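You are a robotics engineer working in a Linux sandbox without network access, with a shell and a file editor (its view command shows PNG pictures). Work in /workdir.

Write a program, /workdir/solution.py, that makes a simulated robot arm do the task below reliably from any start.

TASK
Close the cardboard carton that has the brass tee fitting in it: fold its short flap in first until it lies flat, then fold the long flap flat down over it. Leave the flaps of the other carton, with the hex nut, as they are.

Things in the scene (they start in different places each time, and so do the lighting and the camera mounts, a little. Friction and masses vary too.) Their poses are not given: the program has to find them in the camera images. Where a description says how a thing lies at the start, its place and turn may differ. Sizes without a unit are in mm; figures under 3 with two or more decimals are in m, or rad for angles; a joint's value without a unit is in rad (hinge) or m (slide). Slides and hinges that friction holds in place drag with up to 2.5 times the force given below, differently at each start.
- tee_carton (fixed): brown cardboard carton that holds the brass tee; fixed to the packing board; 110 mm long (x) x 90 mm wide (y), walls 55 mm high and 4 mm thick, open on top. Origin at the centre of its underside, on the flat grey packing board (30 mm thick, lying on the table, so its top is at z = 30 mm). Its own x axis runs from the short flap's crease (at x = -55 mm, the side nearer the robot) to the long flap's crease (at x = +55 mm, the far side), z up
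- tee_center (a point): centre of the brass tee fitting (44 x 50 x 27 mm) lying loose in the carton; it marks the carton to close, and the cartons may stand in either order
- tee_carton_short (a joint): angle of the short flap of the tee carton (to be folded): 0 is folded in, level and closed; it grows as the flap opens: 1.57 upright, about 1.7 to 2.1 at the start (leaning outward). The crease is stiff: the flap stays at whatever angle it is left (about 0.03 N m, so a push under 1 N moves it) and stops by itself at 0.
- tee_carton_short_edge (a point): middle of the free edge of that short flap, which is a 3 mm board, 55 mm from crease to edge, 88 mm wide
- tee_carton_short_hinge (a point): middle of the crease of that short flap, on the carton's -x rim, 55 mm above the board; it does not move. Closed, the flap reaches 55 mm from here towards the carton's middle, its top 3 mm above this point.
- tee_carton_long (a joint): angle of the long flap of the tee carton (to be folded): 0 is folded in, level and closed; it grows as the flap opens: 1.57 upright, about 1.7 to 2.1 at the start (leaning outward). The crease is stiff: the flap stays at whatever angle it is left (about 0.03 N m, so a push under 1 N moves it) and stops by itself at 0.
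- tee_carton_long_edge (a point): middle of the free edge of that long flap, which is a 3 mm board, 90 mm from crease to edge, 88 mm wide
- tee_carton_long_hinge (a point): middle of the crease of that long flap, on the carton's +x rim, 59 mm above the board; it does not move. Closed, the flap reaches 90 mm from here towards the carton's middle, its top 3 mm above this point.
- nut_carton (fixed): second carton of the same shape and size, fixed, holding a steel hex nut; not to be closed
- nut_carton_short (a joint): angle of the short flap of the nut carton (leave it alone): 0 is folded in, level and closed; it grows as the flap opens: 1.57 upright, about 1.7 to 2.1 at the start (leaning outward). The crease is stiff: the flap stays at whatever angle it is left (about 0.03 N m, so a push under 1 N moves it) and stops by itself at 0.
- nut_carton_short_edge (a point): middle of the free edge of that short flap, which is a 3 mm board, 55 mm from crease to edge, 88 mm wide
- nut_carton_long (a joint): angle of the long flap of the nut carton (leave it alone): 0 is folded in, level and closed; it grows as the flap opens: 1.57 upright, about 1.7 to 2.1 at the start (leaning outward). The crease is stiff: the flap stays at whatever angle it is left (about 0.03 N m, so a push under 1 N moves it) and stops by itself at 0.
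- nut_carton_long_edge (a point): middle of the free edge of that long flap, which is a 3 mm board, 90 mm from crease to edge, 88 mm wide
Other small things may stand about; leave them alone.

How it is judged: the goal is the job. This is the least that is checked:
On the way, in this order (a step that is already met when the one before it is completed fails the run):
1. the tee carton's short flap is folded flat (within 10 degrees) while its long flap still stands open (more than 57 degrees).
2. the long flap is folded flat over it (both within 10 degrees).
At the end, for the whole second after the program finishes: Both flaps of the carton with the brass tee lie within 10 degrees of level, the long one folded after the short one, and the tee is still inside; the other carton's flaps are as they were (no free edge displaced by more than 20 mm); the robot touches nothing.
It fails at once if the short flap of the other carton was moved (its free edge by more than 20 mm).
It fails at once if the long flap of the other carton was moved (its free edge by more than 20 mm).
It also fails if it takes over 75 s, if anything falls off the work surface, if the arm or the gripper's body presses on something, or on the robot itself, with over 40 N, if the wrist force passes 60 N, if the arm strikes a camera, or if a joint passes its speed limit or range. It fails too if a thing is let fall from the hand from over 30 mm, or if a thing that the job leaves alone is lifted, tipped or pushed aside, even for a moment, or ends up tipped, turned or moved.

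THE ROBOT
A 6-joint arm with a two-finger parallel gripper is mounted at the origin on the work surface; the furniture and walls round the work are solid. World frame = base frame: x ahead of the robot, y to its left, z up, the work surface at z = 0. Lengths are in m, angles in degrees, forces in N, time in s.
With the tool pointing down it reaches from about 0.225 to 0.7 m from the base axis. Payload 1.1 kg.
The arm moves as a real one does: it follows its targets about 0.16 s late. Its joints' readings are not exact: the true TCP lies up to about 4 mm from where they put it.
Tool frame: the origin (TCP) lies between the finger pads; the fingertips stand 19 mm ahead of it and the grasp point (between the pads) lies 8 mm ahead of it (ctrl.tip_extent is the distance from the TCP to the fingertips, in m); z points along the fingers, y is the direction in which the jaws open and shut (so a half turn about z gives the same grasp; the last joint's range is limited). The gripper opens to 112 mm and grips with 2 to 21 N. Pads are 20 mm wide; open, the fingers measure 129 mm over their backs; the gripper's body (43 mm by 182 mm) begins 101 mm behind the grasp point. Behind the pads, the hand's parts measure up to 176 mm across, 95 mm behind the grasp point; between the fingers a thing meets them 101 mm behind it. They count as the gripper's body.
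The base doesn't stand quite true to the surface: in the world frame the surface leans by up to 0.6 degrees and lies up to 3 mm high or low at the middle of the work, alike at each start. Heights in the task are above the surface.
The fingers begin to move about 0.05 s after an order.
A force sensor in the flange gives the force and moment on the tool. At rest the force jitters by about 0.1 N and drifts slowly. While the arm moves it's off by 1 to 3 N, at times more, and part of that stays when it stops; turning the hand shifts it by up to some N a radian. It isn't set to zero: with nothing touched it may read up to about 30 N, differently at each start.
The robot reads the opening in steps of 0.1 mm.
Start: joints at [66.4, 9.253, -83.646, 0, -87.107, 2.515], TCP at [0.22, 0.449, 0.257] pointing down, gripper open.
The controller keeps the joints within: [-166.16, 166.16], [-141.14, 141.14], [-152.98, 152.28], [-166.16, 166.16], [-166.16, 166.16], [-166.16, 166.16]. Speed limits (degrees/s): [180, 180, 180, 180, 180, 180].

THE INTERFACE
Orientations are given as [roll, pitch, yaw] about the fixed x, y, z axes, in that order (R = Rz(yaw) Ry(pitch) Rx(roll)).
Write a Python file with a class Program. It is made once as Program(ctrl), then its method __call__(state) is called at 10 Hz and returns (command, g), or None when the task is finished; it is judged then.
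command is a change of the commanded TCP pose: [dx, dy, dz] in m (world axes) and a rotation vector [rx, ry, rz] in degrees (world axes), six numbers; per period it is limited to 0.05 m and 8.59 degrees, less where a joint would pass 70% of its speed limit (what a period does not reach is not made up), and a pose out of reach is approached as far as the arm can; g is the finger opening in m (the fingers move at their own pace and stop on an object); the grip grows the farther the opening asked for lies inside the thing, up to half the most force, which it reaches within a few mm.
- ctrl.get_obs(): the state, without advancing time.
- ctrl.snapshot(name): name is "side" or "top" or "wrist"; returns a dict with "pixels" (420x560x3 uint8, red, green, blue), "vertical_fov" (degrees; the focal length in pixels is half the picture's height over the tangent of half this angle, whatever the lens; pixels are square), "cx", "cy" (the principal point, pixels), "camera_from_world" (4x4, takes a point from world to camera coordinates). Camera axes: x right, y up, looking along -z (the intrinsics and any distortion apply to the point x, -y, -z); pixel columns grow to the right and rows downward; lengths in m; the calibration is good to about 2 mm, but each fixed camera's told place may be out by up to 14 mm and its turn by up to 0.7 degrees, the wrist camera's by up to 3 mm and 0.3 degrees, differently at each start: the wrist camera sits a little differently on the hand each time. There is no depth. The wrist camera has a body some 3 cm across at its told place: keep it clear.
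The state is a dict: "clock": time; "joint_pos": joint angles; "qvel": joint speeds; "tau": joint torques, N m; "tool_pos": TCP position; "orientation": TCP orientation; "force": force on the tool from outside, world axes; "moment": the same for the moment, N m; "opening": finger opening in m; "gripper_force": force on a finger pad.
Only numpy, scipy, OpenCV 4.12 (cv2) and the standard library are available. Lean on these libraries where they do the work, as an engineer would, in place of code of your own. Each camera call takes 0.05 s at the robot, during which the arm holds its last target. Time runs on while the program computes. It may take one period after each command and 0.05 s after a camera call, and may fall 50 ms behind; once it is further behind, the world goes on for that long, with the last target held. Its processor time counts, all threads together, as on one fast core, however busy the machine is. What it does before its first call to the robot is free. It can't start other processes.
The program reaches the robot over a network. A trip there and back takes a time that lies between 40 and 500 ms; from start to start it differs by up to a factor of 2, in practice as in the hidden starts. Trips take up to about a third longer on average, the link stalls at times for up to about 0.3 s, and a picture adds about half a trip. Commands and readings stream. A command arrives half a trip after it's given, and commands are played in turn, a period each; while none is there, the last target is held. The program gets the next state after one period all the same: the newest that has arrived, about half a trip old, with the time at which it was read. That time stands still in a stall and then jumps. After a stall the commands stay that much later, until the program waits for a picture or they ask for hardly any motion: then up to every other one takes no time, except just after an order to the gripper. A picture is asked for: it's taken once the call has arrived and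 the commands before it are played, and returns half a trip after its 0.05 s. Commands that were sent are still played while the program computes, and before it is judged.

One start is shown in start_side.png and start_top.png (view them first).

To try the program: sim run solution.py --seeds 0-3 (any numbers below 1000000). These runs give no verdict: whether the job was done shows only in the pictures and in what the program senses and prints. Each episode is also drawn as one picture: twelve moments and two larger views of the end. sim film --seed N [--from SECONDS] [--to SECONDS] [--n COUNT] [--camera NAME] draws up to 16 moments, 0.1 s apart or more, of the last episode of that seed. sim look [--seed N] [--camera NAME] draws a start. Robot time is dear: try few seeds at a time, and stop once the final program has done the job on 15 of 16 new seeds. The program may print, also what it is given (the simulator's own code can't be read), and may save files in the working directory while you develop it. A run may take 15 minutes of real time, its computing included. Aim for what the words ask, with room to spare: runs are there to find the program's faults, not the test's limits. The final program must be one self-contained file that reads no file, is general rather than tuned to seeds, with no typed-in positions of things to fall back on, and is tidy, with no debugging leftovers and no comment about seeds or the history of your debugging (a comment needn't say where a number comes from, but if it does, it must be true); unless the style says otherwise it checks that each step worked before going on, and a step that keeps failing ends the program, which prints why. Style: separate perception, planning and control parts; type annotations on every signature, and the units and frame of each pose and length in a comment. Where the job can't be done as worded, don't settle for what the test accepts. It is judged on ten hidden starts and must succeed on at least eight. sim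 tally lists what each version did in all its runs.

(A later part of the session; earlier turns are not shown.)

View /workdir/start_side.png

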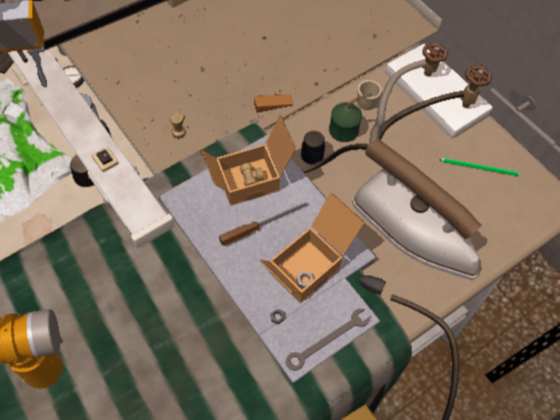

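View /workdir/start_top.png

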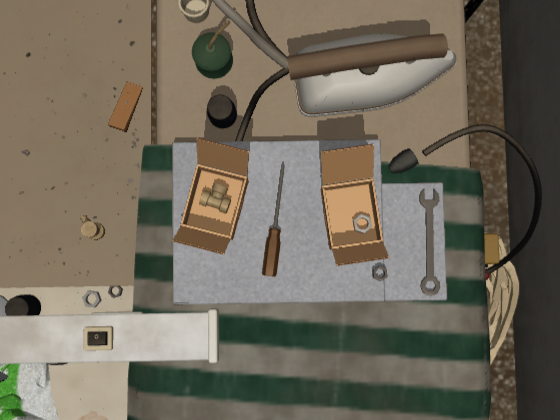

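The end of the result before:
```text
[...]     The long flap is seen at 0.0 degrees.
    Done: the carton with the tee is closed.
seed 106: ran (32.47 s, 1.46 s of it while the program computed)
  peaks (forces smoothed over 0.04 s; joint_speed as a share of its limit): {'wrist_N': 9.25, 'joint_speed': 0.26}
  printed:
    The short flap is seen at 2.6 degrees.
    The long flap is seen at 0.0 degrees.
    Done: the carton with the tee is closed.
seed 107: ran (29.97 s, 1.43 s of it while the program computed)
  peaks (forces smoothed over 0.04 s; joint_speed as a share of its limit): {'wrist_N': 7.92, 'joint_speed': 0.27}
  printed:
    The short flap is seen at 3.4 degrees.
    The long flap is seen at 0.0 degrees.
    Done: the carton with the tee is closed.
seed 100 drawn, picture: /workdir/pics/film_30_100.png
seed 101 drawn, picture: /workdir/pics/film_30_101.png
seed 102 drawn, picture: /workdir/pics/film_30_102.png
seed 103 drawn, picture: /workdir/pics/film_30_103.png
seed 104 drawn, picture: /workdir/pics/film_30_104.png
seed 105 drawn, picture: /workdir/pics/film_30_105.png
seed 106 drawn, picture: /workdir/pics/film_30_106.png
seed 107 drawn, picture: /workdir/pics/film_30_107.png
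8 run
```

```bash
cd /workdir; sim run solution.py --seeds 108-115; python3 - <<'E'
import cv2,numpy as np,glob
for k,r in enumerate((range(100,108),range(108,116))):
    t=[]
    for s in r:
        im=cv2.imread(glob.glob(f'pics/film_*_{s}.png')[0])
        first=cv2.resize(im[45:195,60:230],(340,300),interpolation=cv2.INTER_CUBIC)
        t.append(np.hstack([first,cv2.resize(im[675:,:600],(400,300),interpolation=cv2.INTER_AREA),im[745:1045,750:1070]]))
    cv2.imwrite(f'e{k}.png',np.vstack([np.hstack(t[i:i+2]) for i in range(0,8,2)]))
E
```

View /workdir/e0.png

View /workdir/e1.png

```text
seed 108: ran (31.38 s, 1.76 s of it while the program computed)
  peaks (forces smoothed over 0.04 s; joint_speed as a share of its limit): {'wrist_N': 8.1, 'joint_speed': 0.26}
  printed:
    The short flap is seen at 2.6 degrees.
    The long flap is seen at 0.0 degrees.
    Done: the carton with the tee is closed.
seed 109: ran (37.01 s, 2.06 s of it while the program computed)
  peaks (forces smoothed over 0.04 s; joint_speed as a share of its limit): {'wrist_N': 9.37, 'joint_speed': 0.26}
  printed:
    The short flap is seen at 4.3 degrees.
    The long flap is seen at 0.9 degrees.
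    Done: the carton with the tee is closed.
seed 110: ran (34.99 s, 1.46 s of it while the program computed)
  peaks (forces smoothed over 0.04 s; joint_speed as a share of its limit): {'wrist_N': 8.76, 'joint_speed': 0.26}
  printed:
    The short flap is seen at 5.2 degrees.
    The long flap is seen at 1.7 degrees.
    Done: the carton with the tee is closed.
seed 111: ran (35.62 s, 1.73 s of it while the program computed)
  peaks (forces smoothed over 0.04 s; joint_speed as a share of its limit): {'wrist_N': 9.63, 'joint_speed': 0.29}
  printed:
    The short flap is seen at 3.4 degrees.
    The long flap is seen at 3.4 degrees.
    Done: the carton with the tee is closed.
seed 112: ran (33.24 s, 1.76 s of it while the program computed)
  peaks (forces smoothed over 0.04 s; joint_speed as a share of its limit): {'wrist_N': 8.22, 'joint_speed': 0.27}
  printed:
    The short flap is seen at 3.4 degrees.
    The long flap is seen at 0.0 degrees.
    Done: the carton with the tee is closed.
seed 113: ran (33.16 s, 1.55 s of it while the program computed)
  peaks (forces smoothed over 0.04 s; joint_speed as a share of its limit): {'wrist_N': 9.01, 'joint_speed': 0.27}
  printed:
    The short flap is seen at 4.3 degrees.
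    The long flap is seen at 0.9 degrees.
    Done: the carton with the tee is closed.
seed 114: ran (35.89 s, 1.61 s of it while the program computed)
  peaks (forces smoothed over 0.04 s; joint_speed as a share of its limit): {'wrist_N': 9.04, 'joint_speed': 0.26}
  printed:
    The short flap is seen at 2.6 degrees.
    The long flap is seen at 0.0 degrees.
    Done: the carton with the tee is closed.
seed 115: ran (32.93 s, 1.59 s of it while the program computed)
  peaks (forces smoothed over 0.04 s; joint_speed as a share of its limit): {'wrist_N': 7.73, 'joint_speed': 0.26}
  printed:
    The short flap is seen at 4.3 degrees.
    The long flap is seen at 0.9 degrees.
    Done: the carton with the tee is closed.
seed 108 drawn, picture: /workdir/pics/film_38_108.png
seed 109 drawn, picture: /workdir/pics/film_38_109.png
seed 110 drawn, picture: /workdir/pics/film_38_110.png
seed 111 drawn, picture: /workdir/pics/film_38_111.png
seed 112 drawn, picture: /workdir/pics/film_38_112.png
seed 113 drawn, picture: /workdir/pics/film_38_113.png
seed 114 drawn, picture: /workdir/pics/film_38_114.png
seed 115 drawn, picture: /workdir/pics/film_38_115.png
8 run
```

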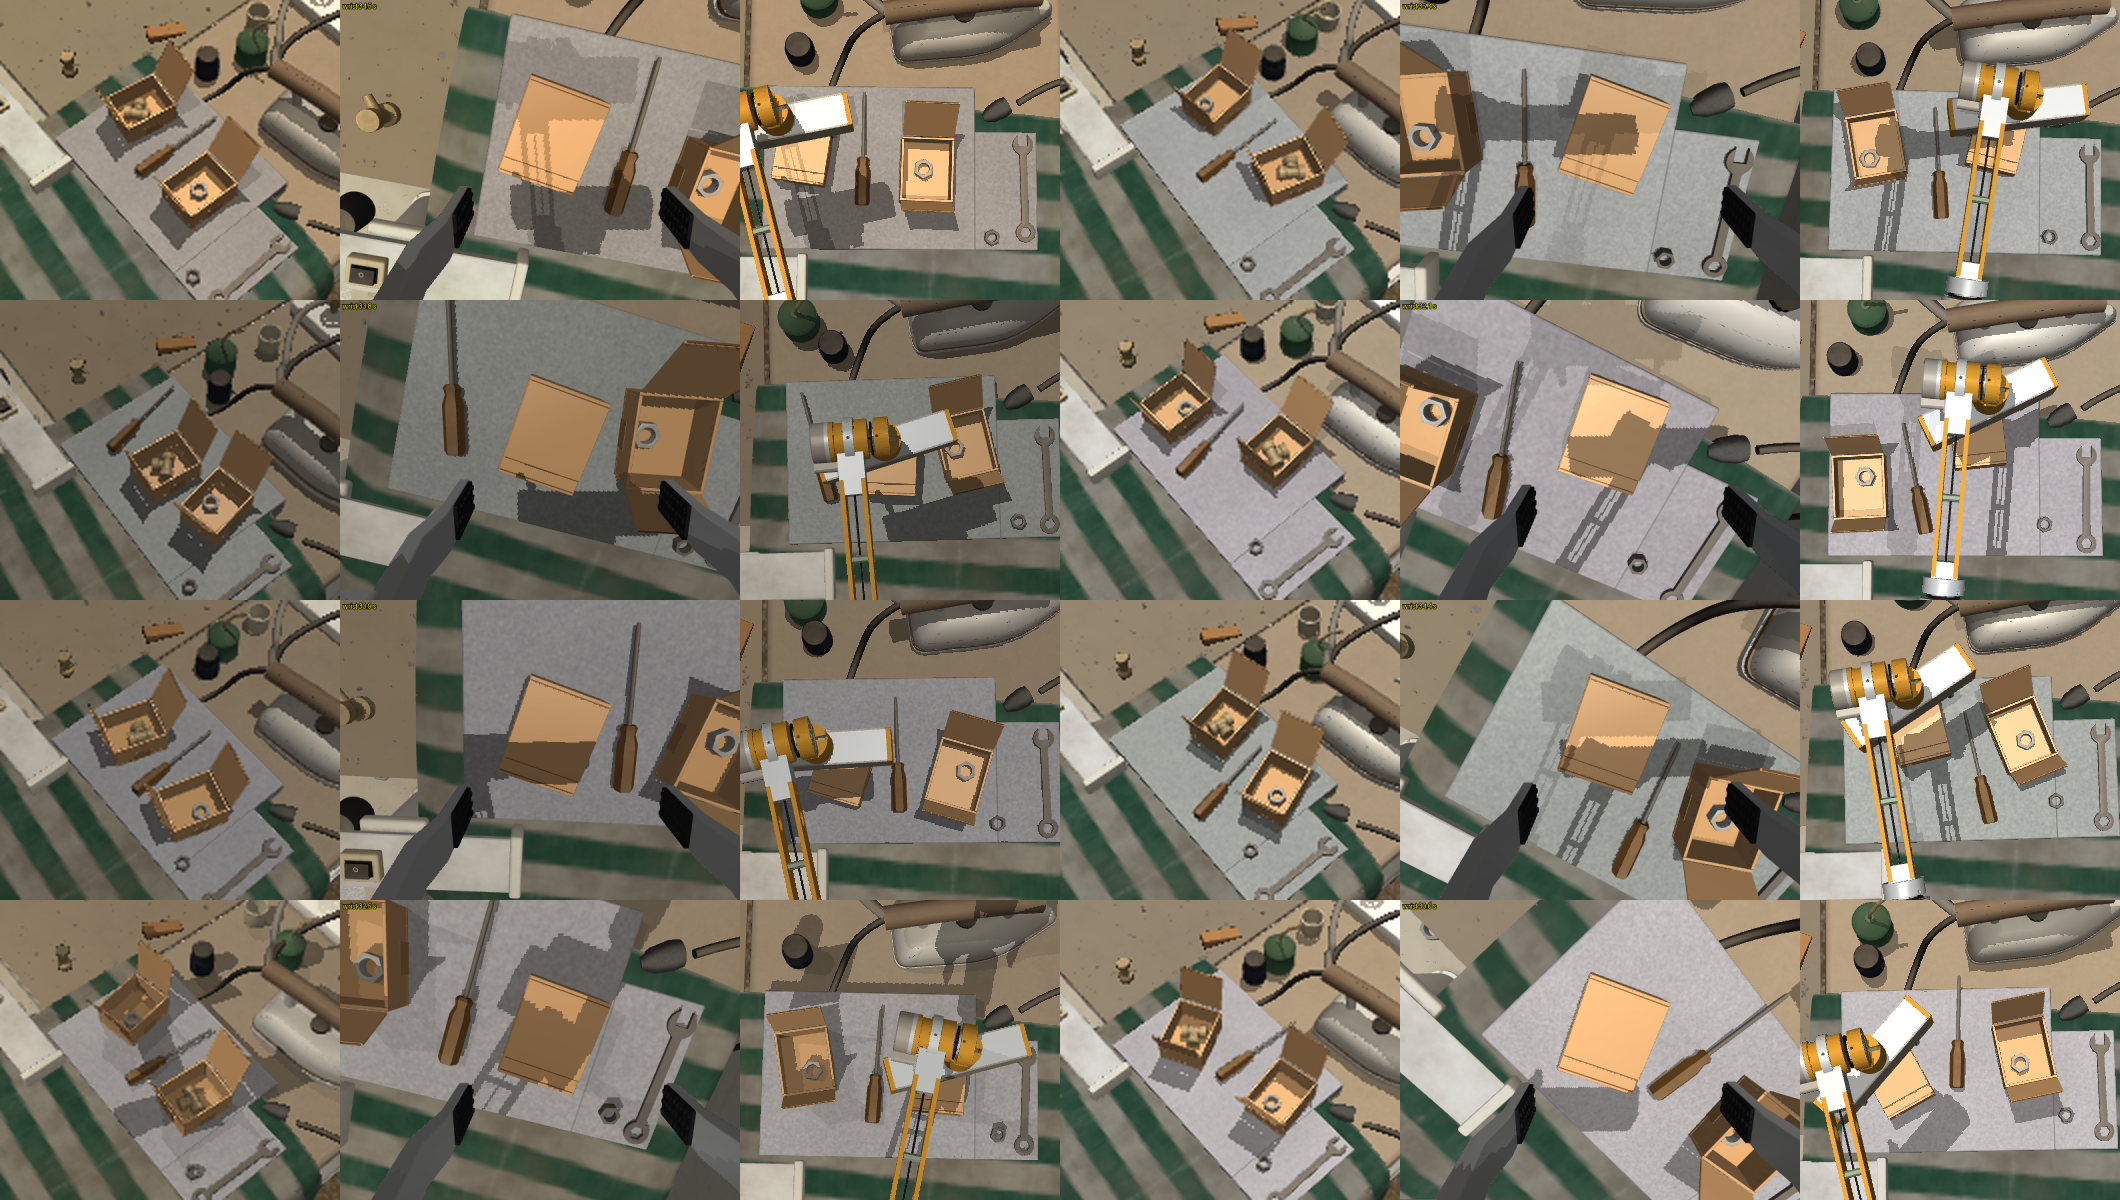

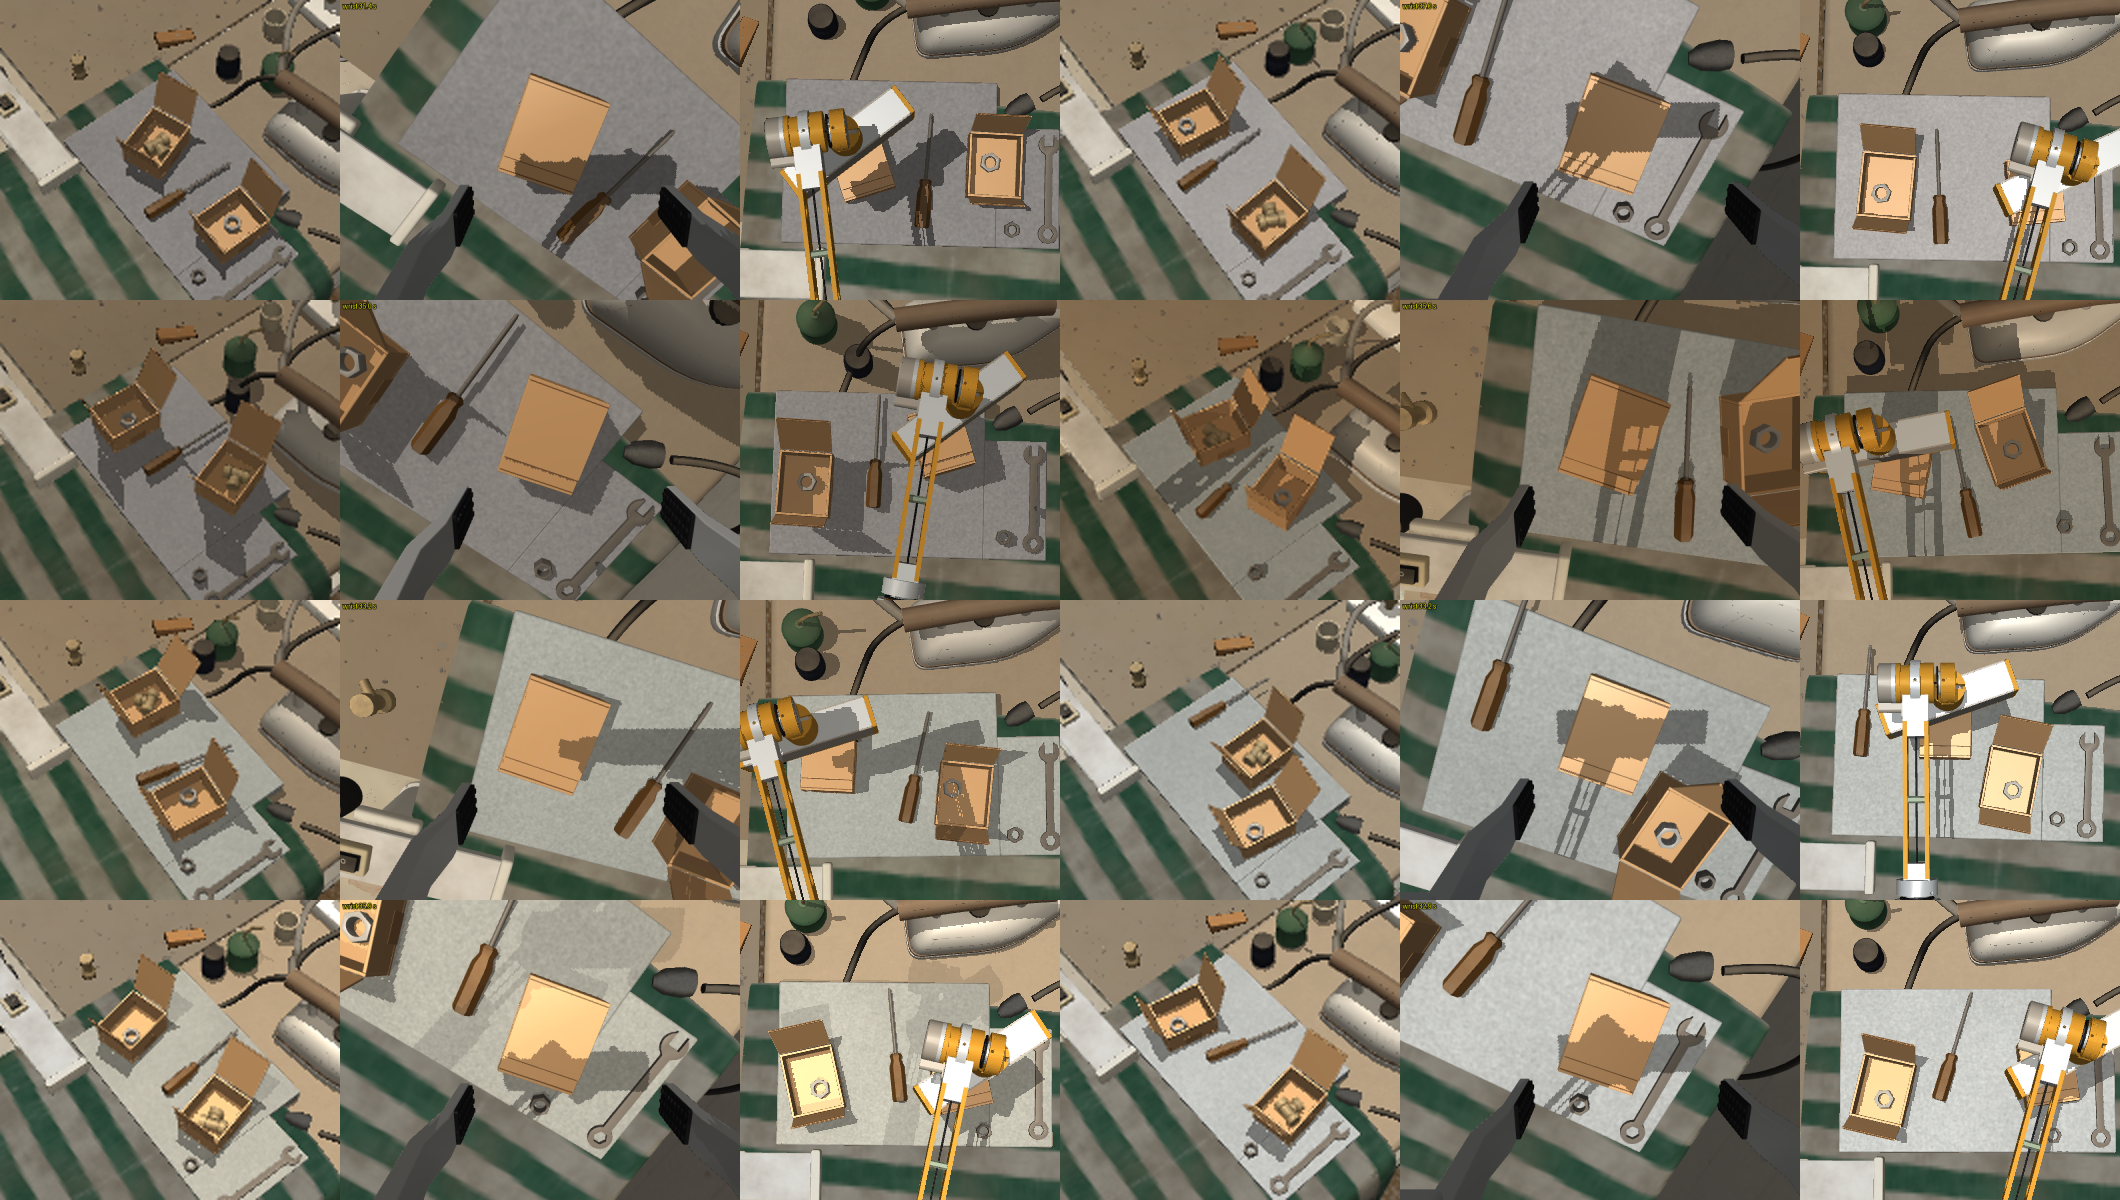

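```bash
cd /workdir; sim film --seed 113 --from 0 --to 33 --n 16 --camera side; sim film --seed 102 --from 0 --to 33.5 --n 16 --camera side; sim look --seed 113 --camera top; sim look --seed 102 --camera top; sim tally; ls -t pics | head -4
```

```text
picture: /workdir/pics/part_0_113.png
picture: /workdir/pics/part_1_102.png
picture: /workdir/pics/look_8.png
picture: /workdir/pics/look_9.png
version 1, cap.py: 8 runs, on seeds 0-7; peak wrist force 0 N, highest fall 0 mm, largest shift of a thing to be left alone 0 mm
version 2, cap2.py: 4 runs, on seeds 0-1,3,6; peak wrist force 2 N, highest fall 0 mm, largest shift of a thing to be left alone 0 mm
version 3, dev.py: 2 runs, on seeds 0-1; peak wrist force 10 N, highest fall 0 mm, largest shift of a thing to be left alone 0 mm
version 4, dev.py: 6 runs, on seeds 2-7; peak wrist force 11 N, highest fall 0 mm, largest shift of a thing to be left alone 0 mm
version 5, dev.py: 2 runs, on seeds 8-9; peak wrist force 9 N, highest fall 0 mm, largest shift of a thing to be left alone 0 mm
version 6, solution.py as it stands: 16 runs, on seeds 100-115; peak wrist force 10 N, highest fall 0 mm, largest shift of a thing to be left alone 0 mm
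look_9.png
look_8.png
part_1_102.png
part_0_113.png
```

```bash
cd /workdir; python3 - <<'E'
import cv2,numpy as np,glob
r=[]
for s,l in((113,8),(102,9)):
    a=cv2.imread(f'pics/look_{l}.png');b=cv2.resize(cv2.imread(glob.glob(f'pics/film_*_{s}.png')[0])[675:,600:],(560,420),interpolation=cv2.INTER_AREA)
    r.append(np.hstack([cv2.resize(x[110:310,200:440],None,fx=2.5,fy=2.5) for x in(a,b,cv2.absdiff(a,b))]))
cv2.imwrite('m.png',np.vstack(r))
E
rm -f dev.py inj.py devtail.py cap.py cap2.py v*.py t1.py t2.py mg.py ov.py fk.py
```

View /workdir/m.png

View /workdir/pics/part_0_113.png

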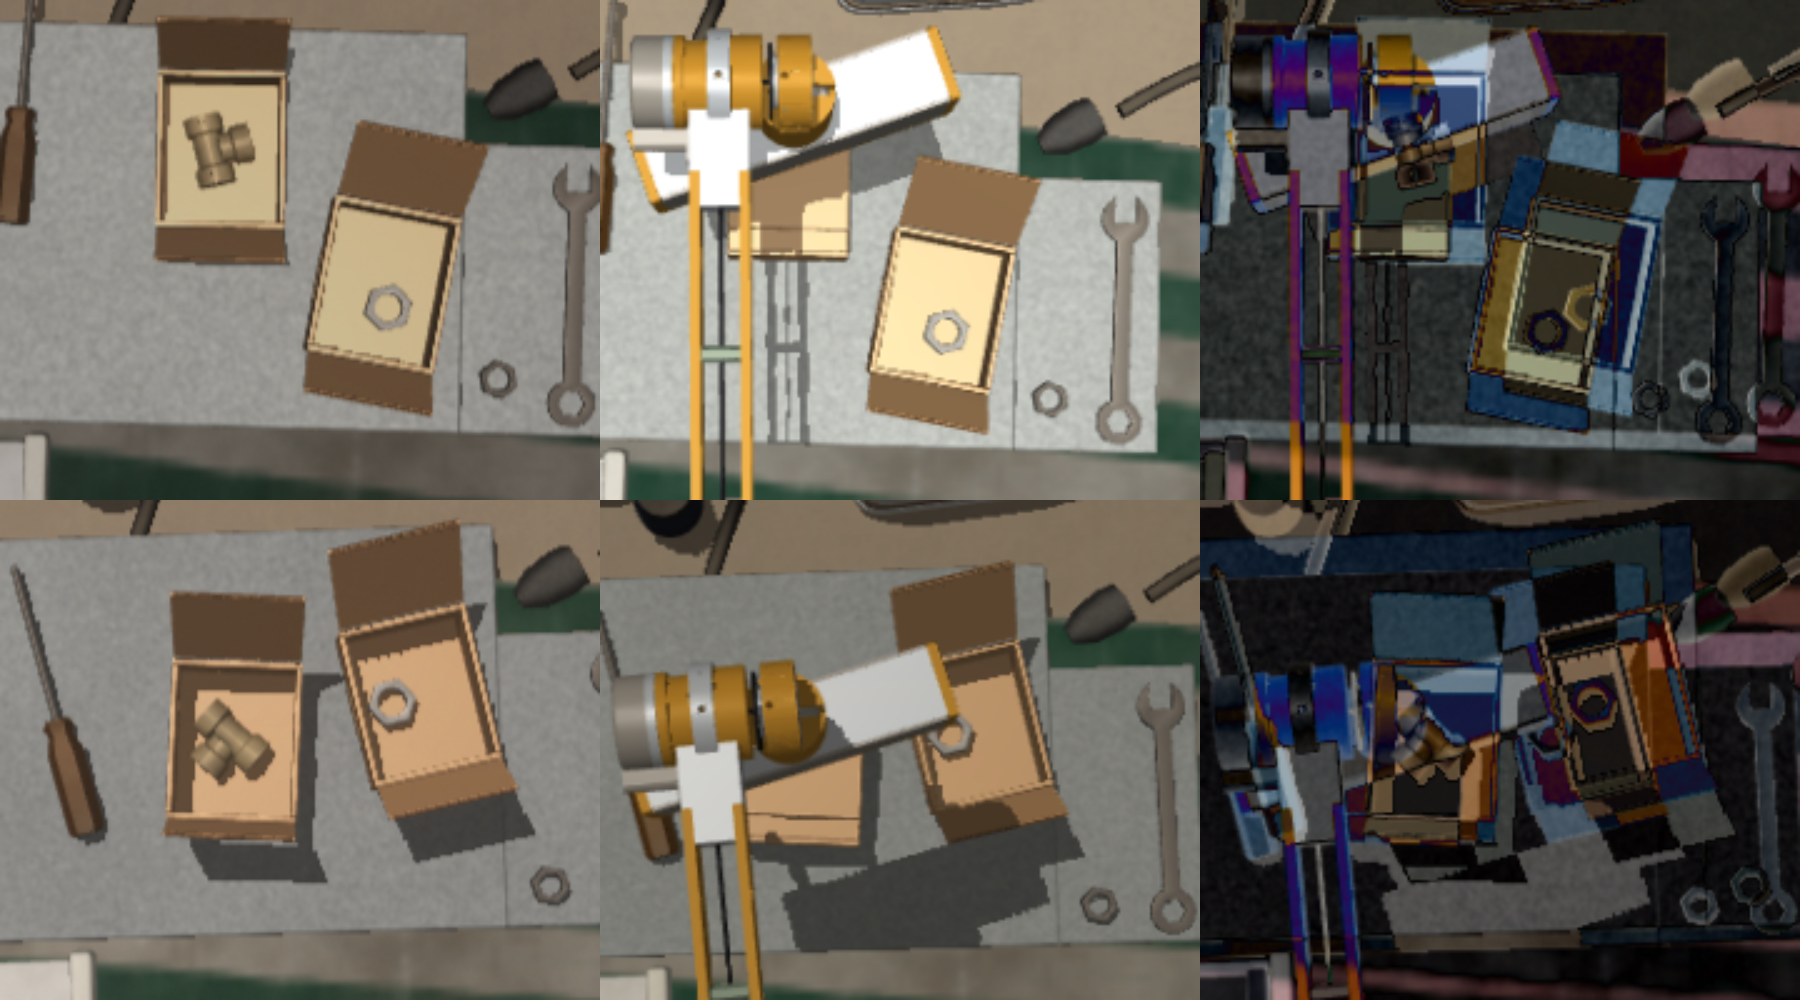

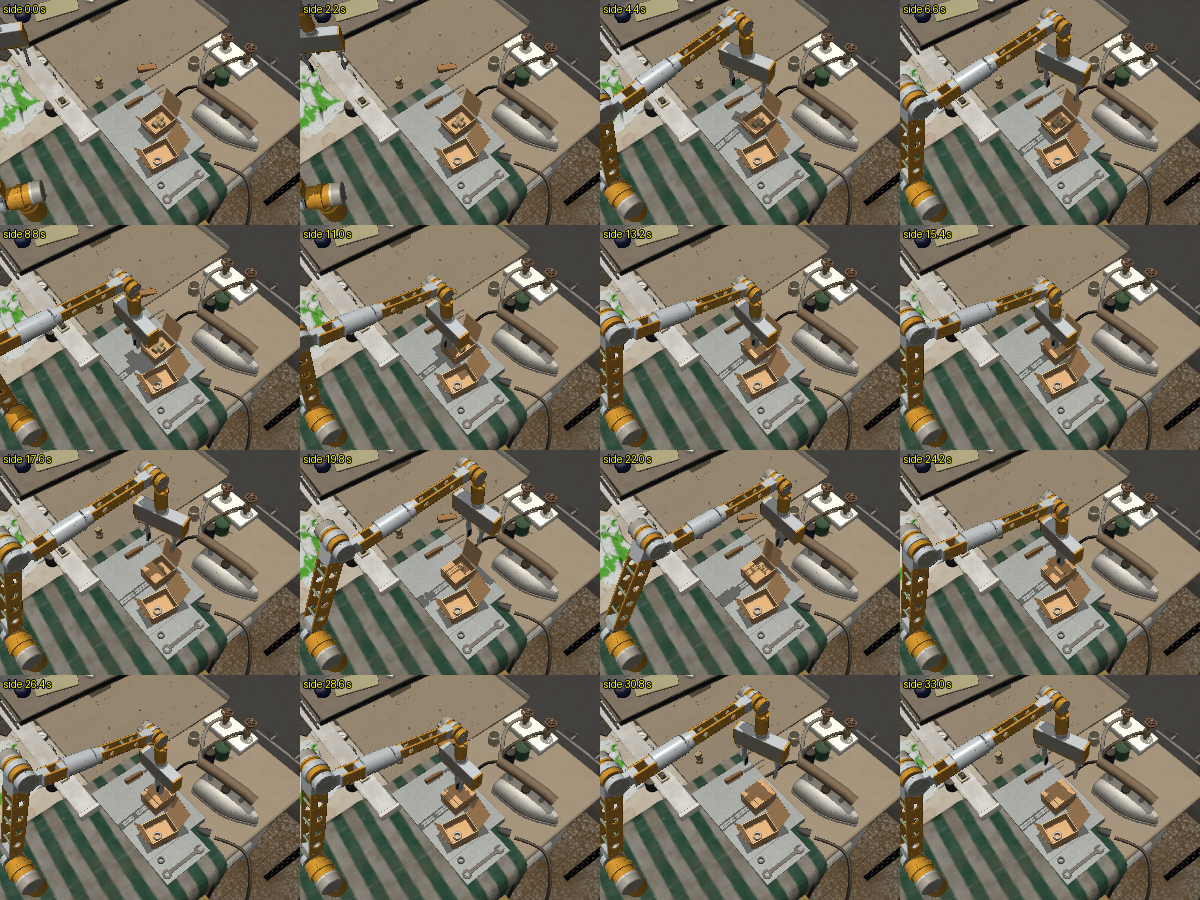

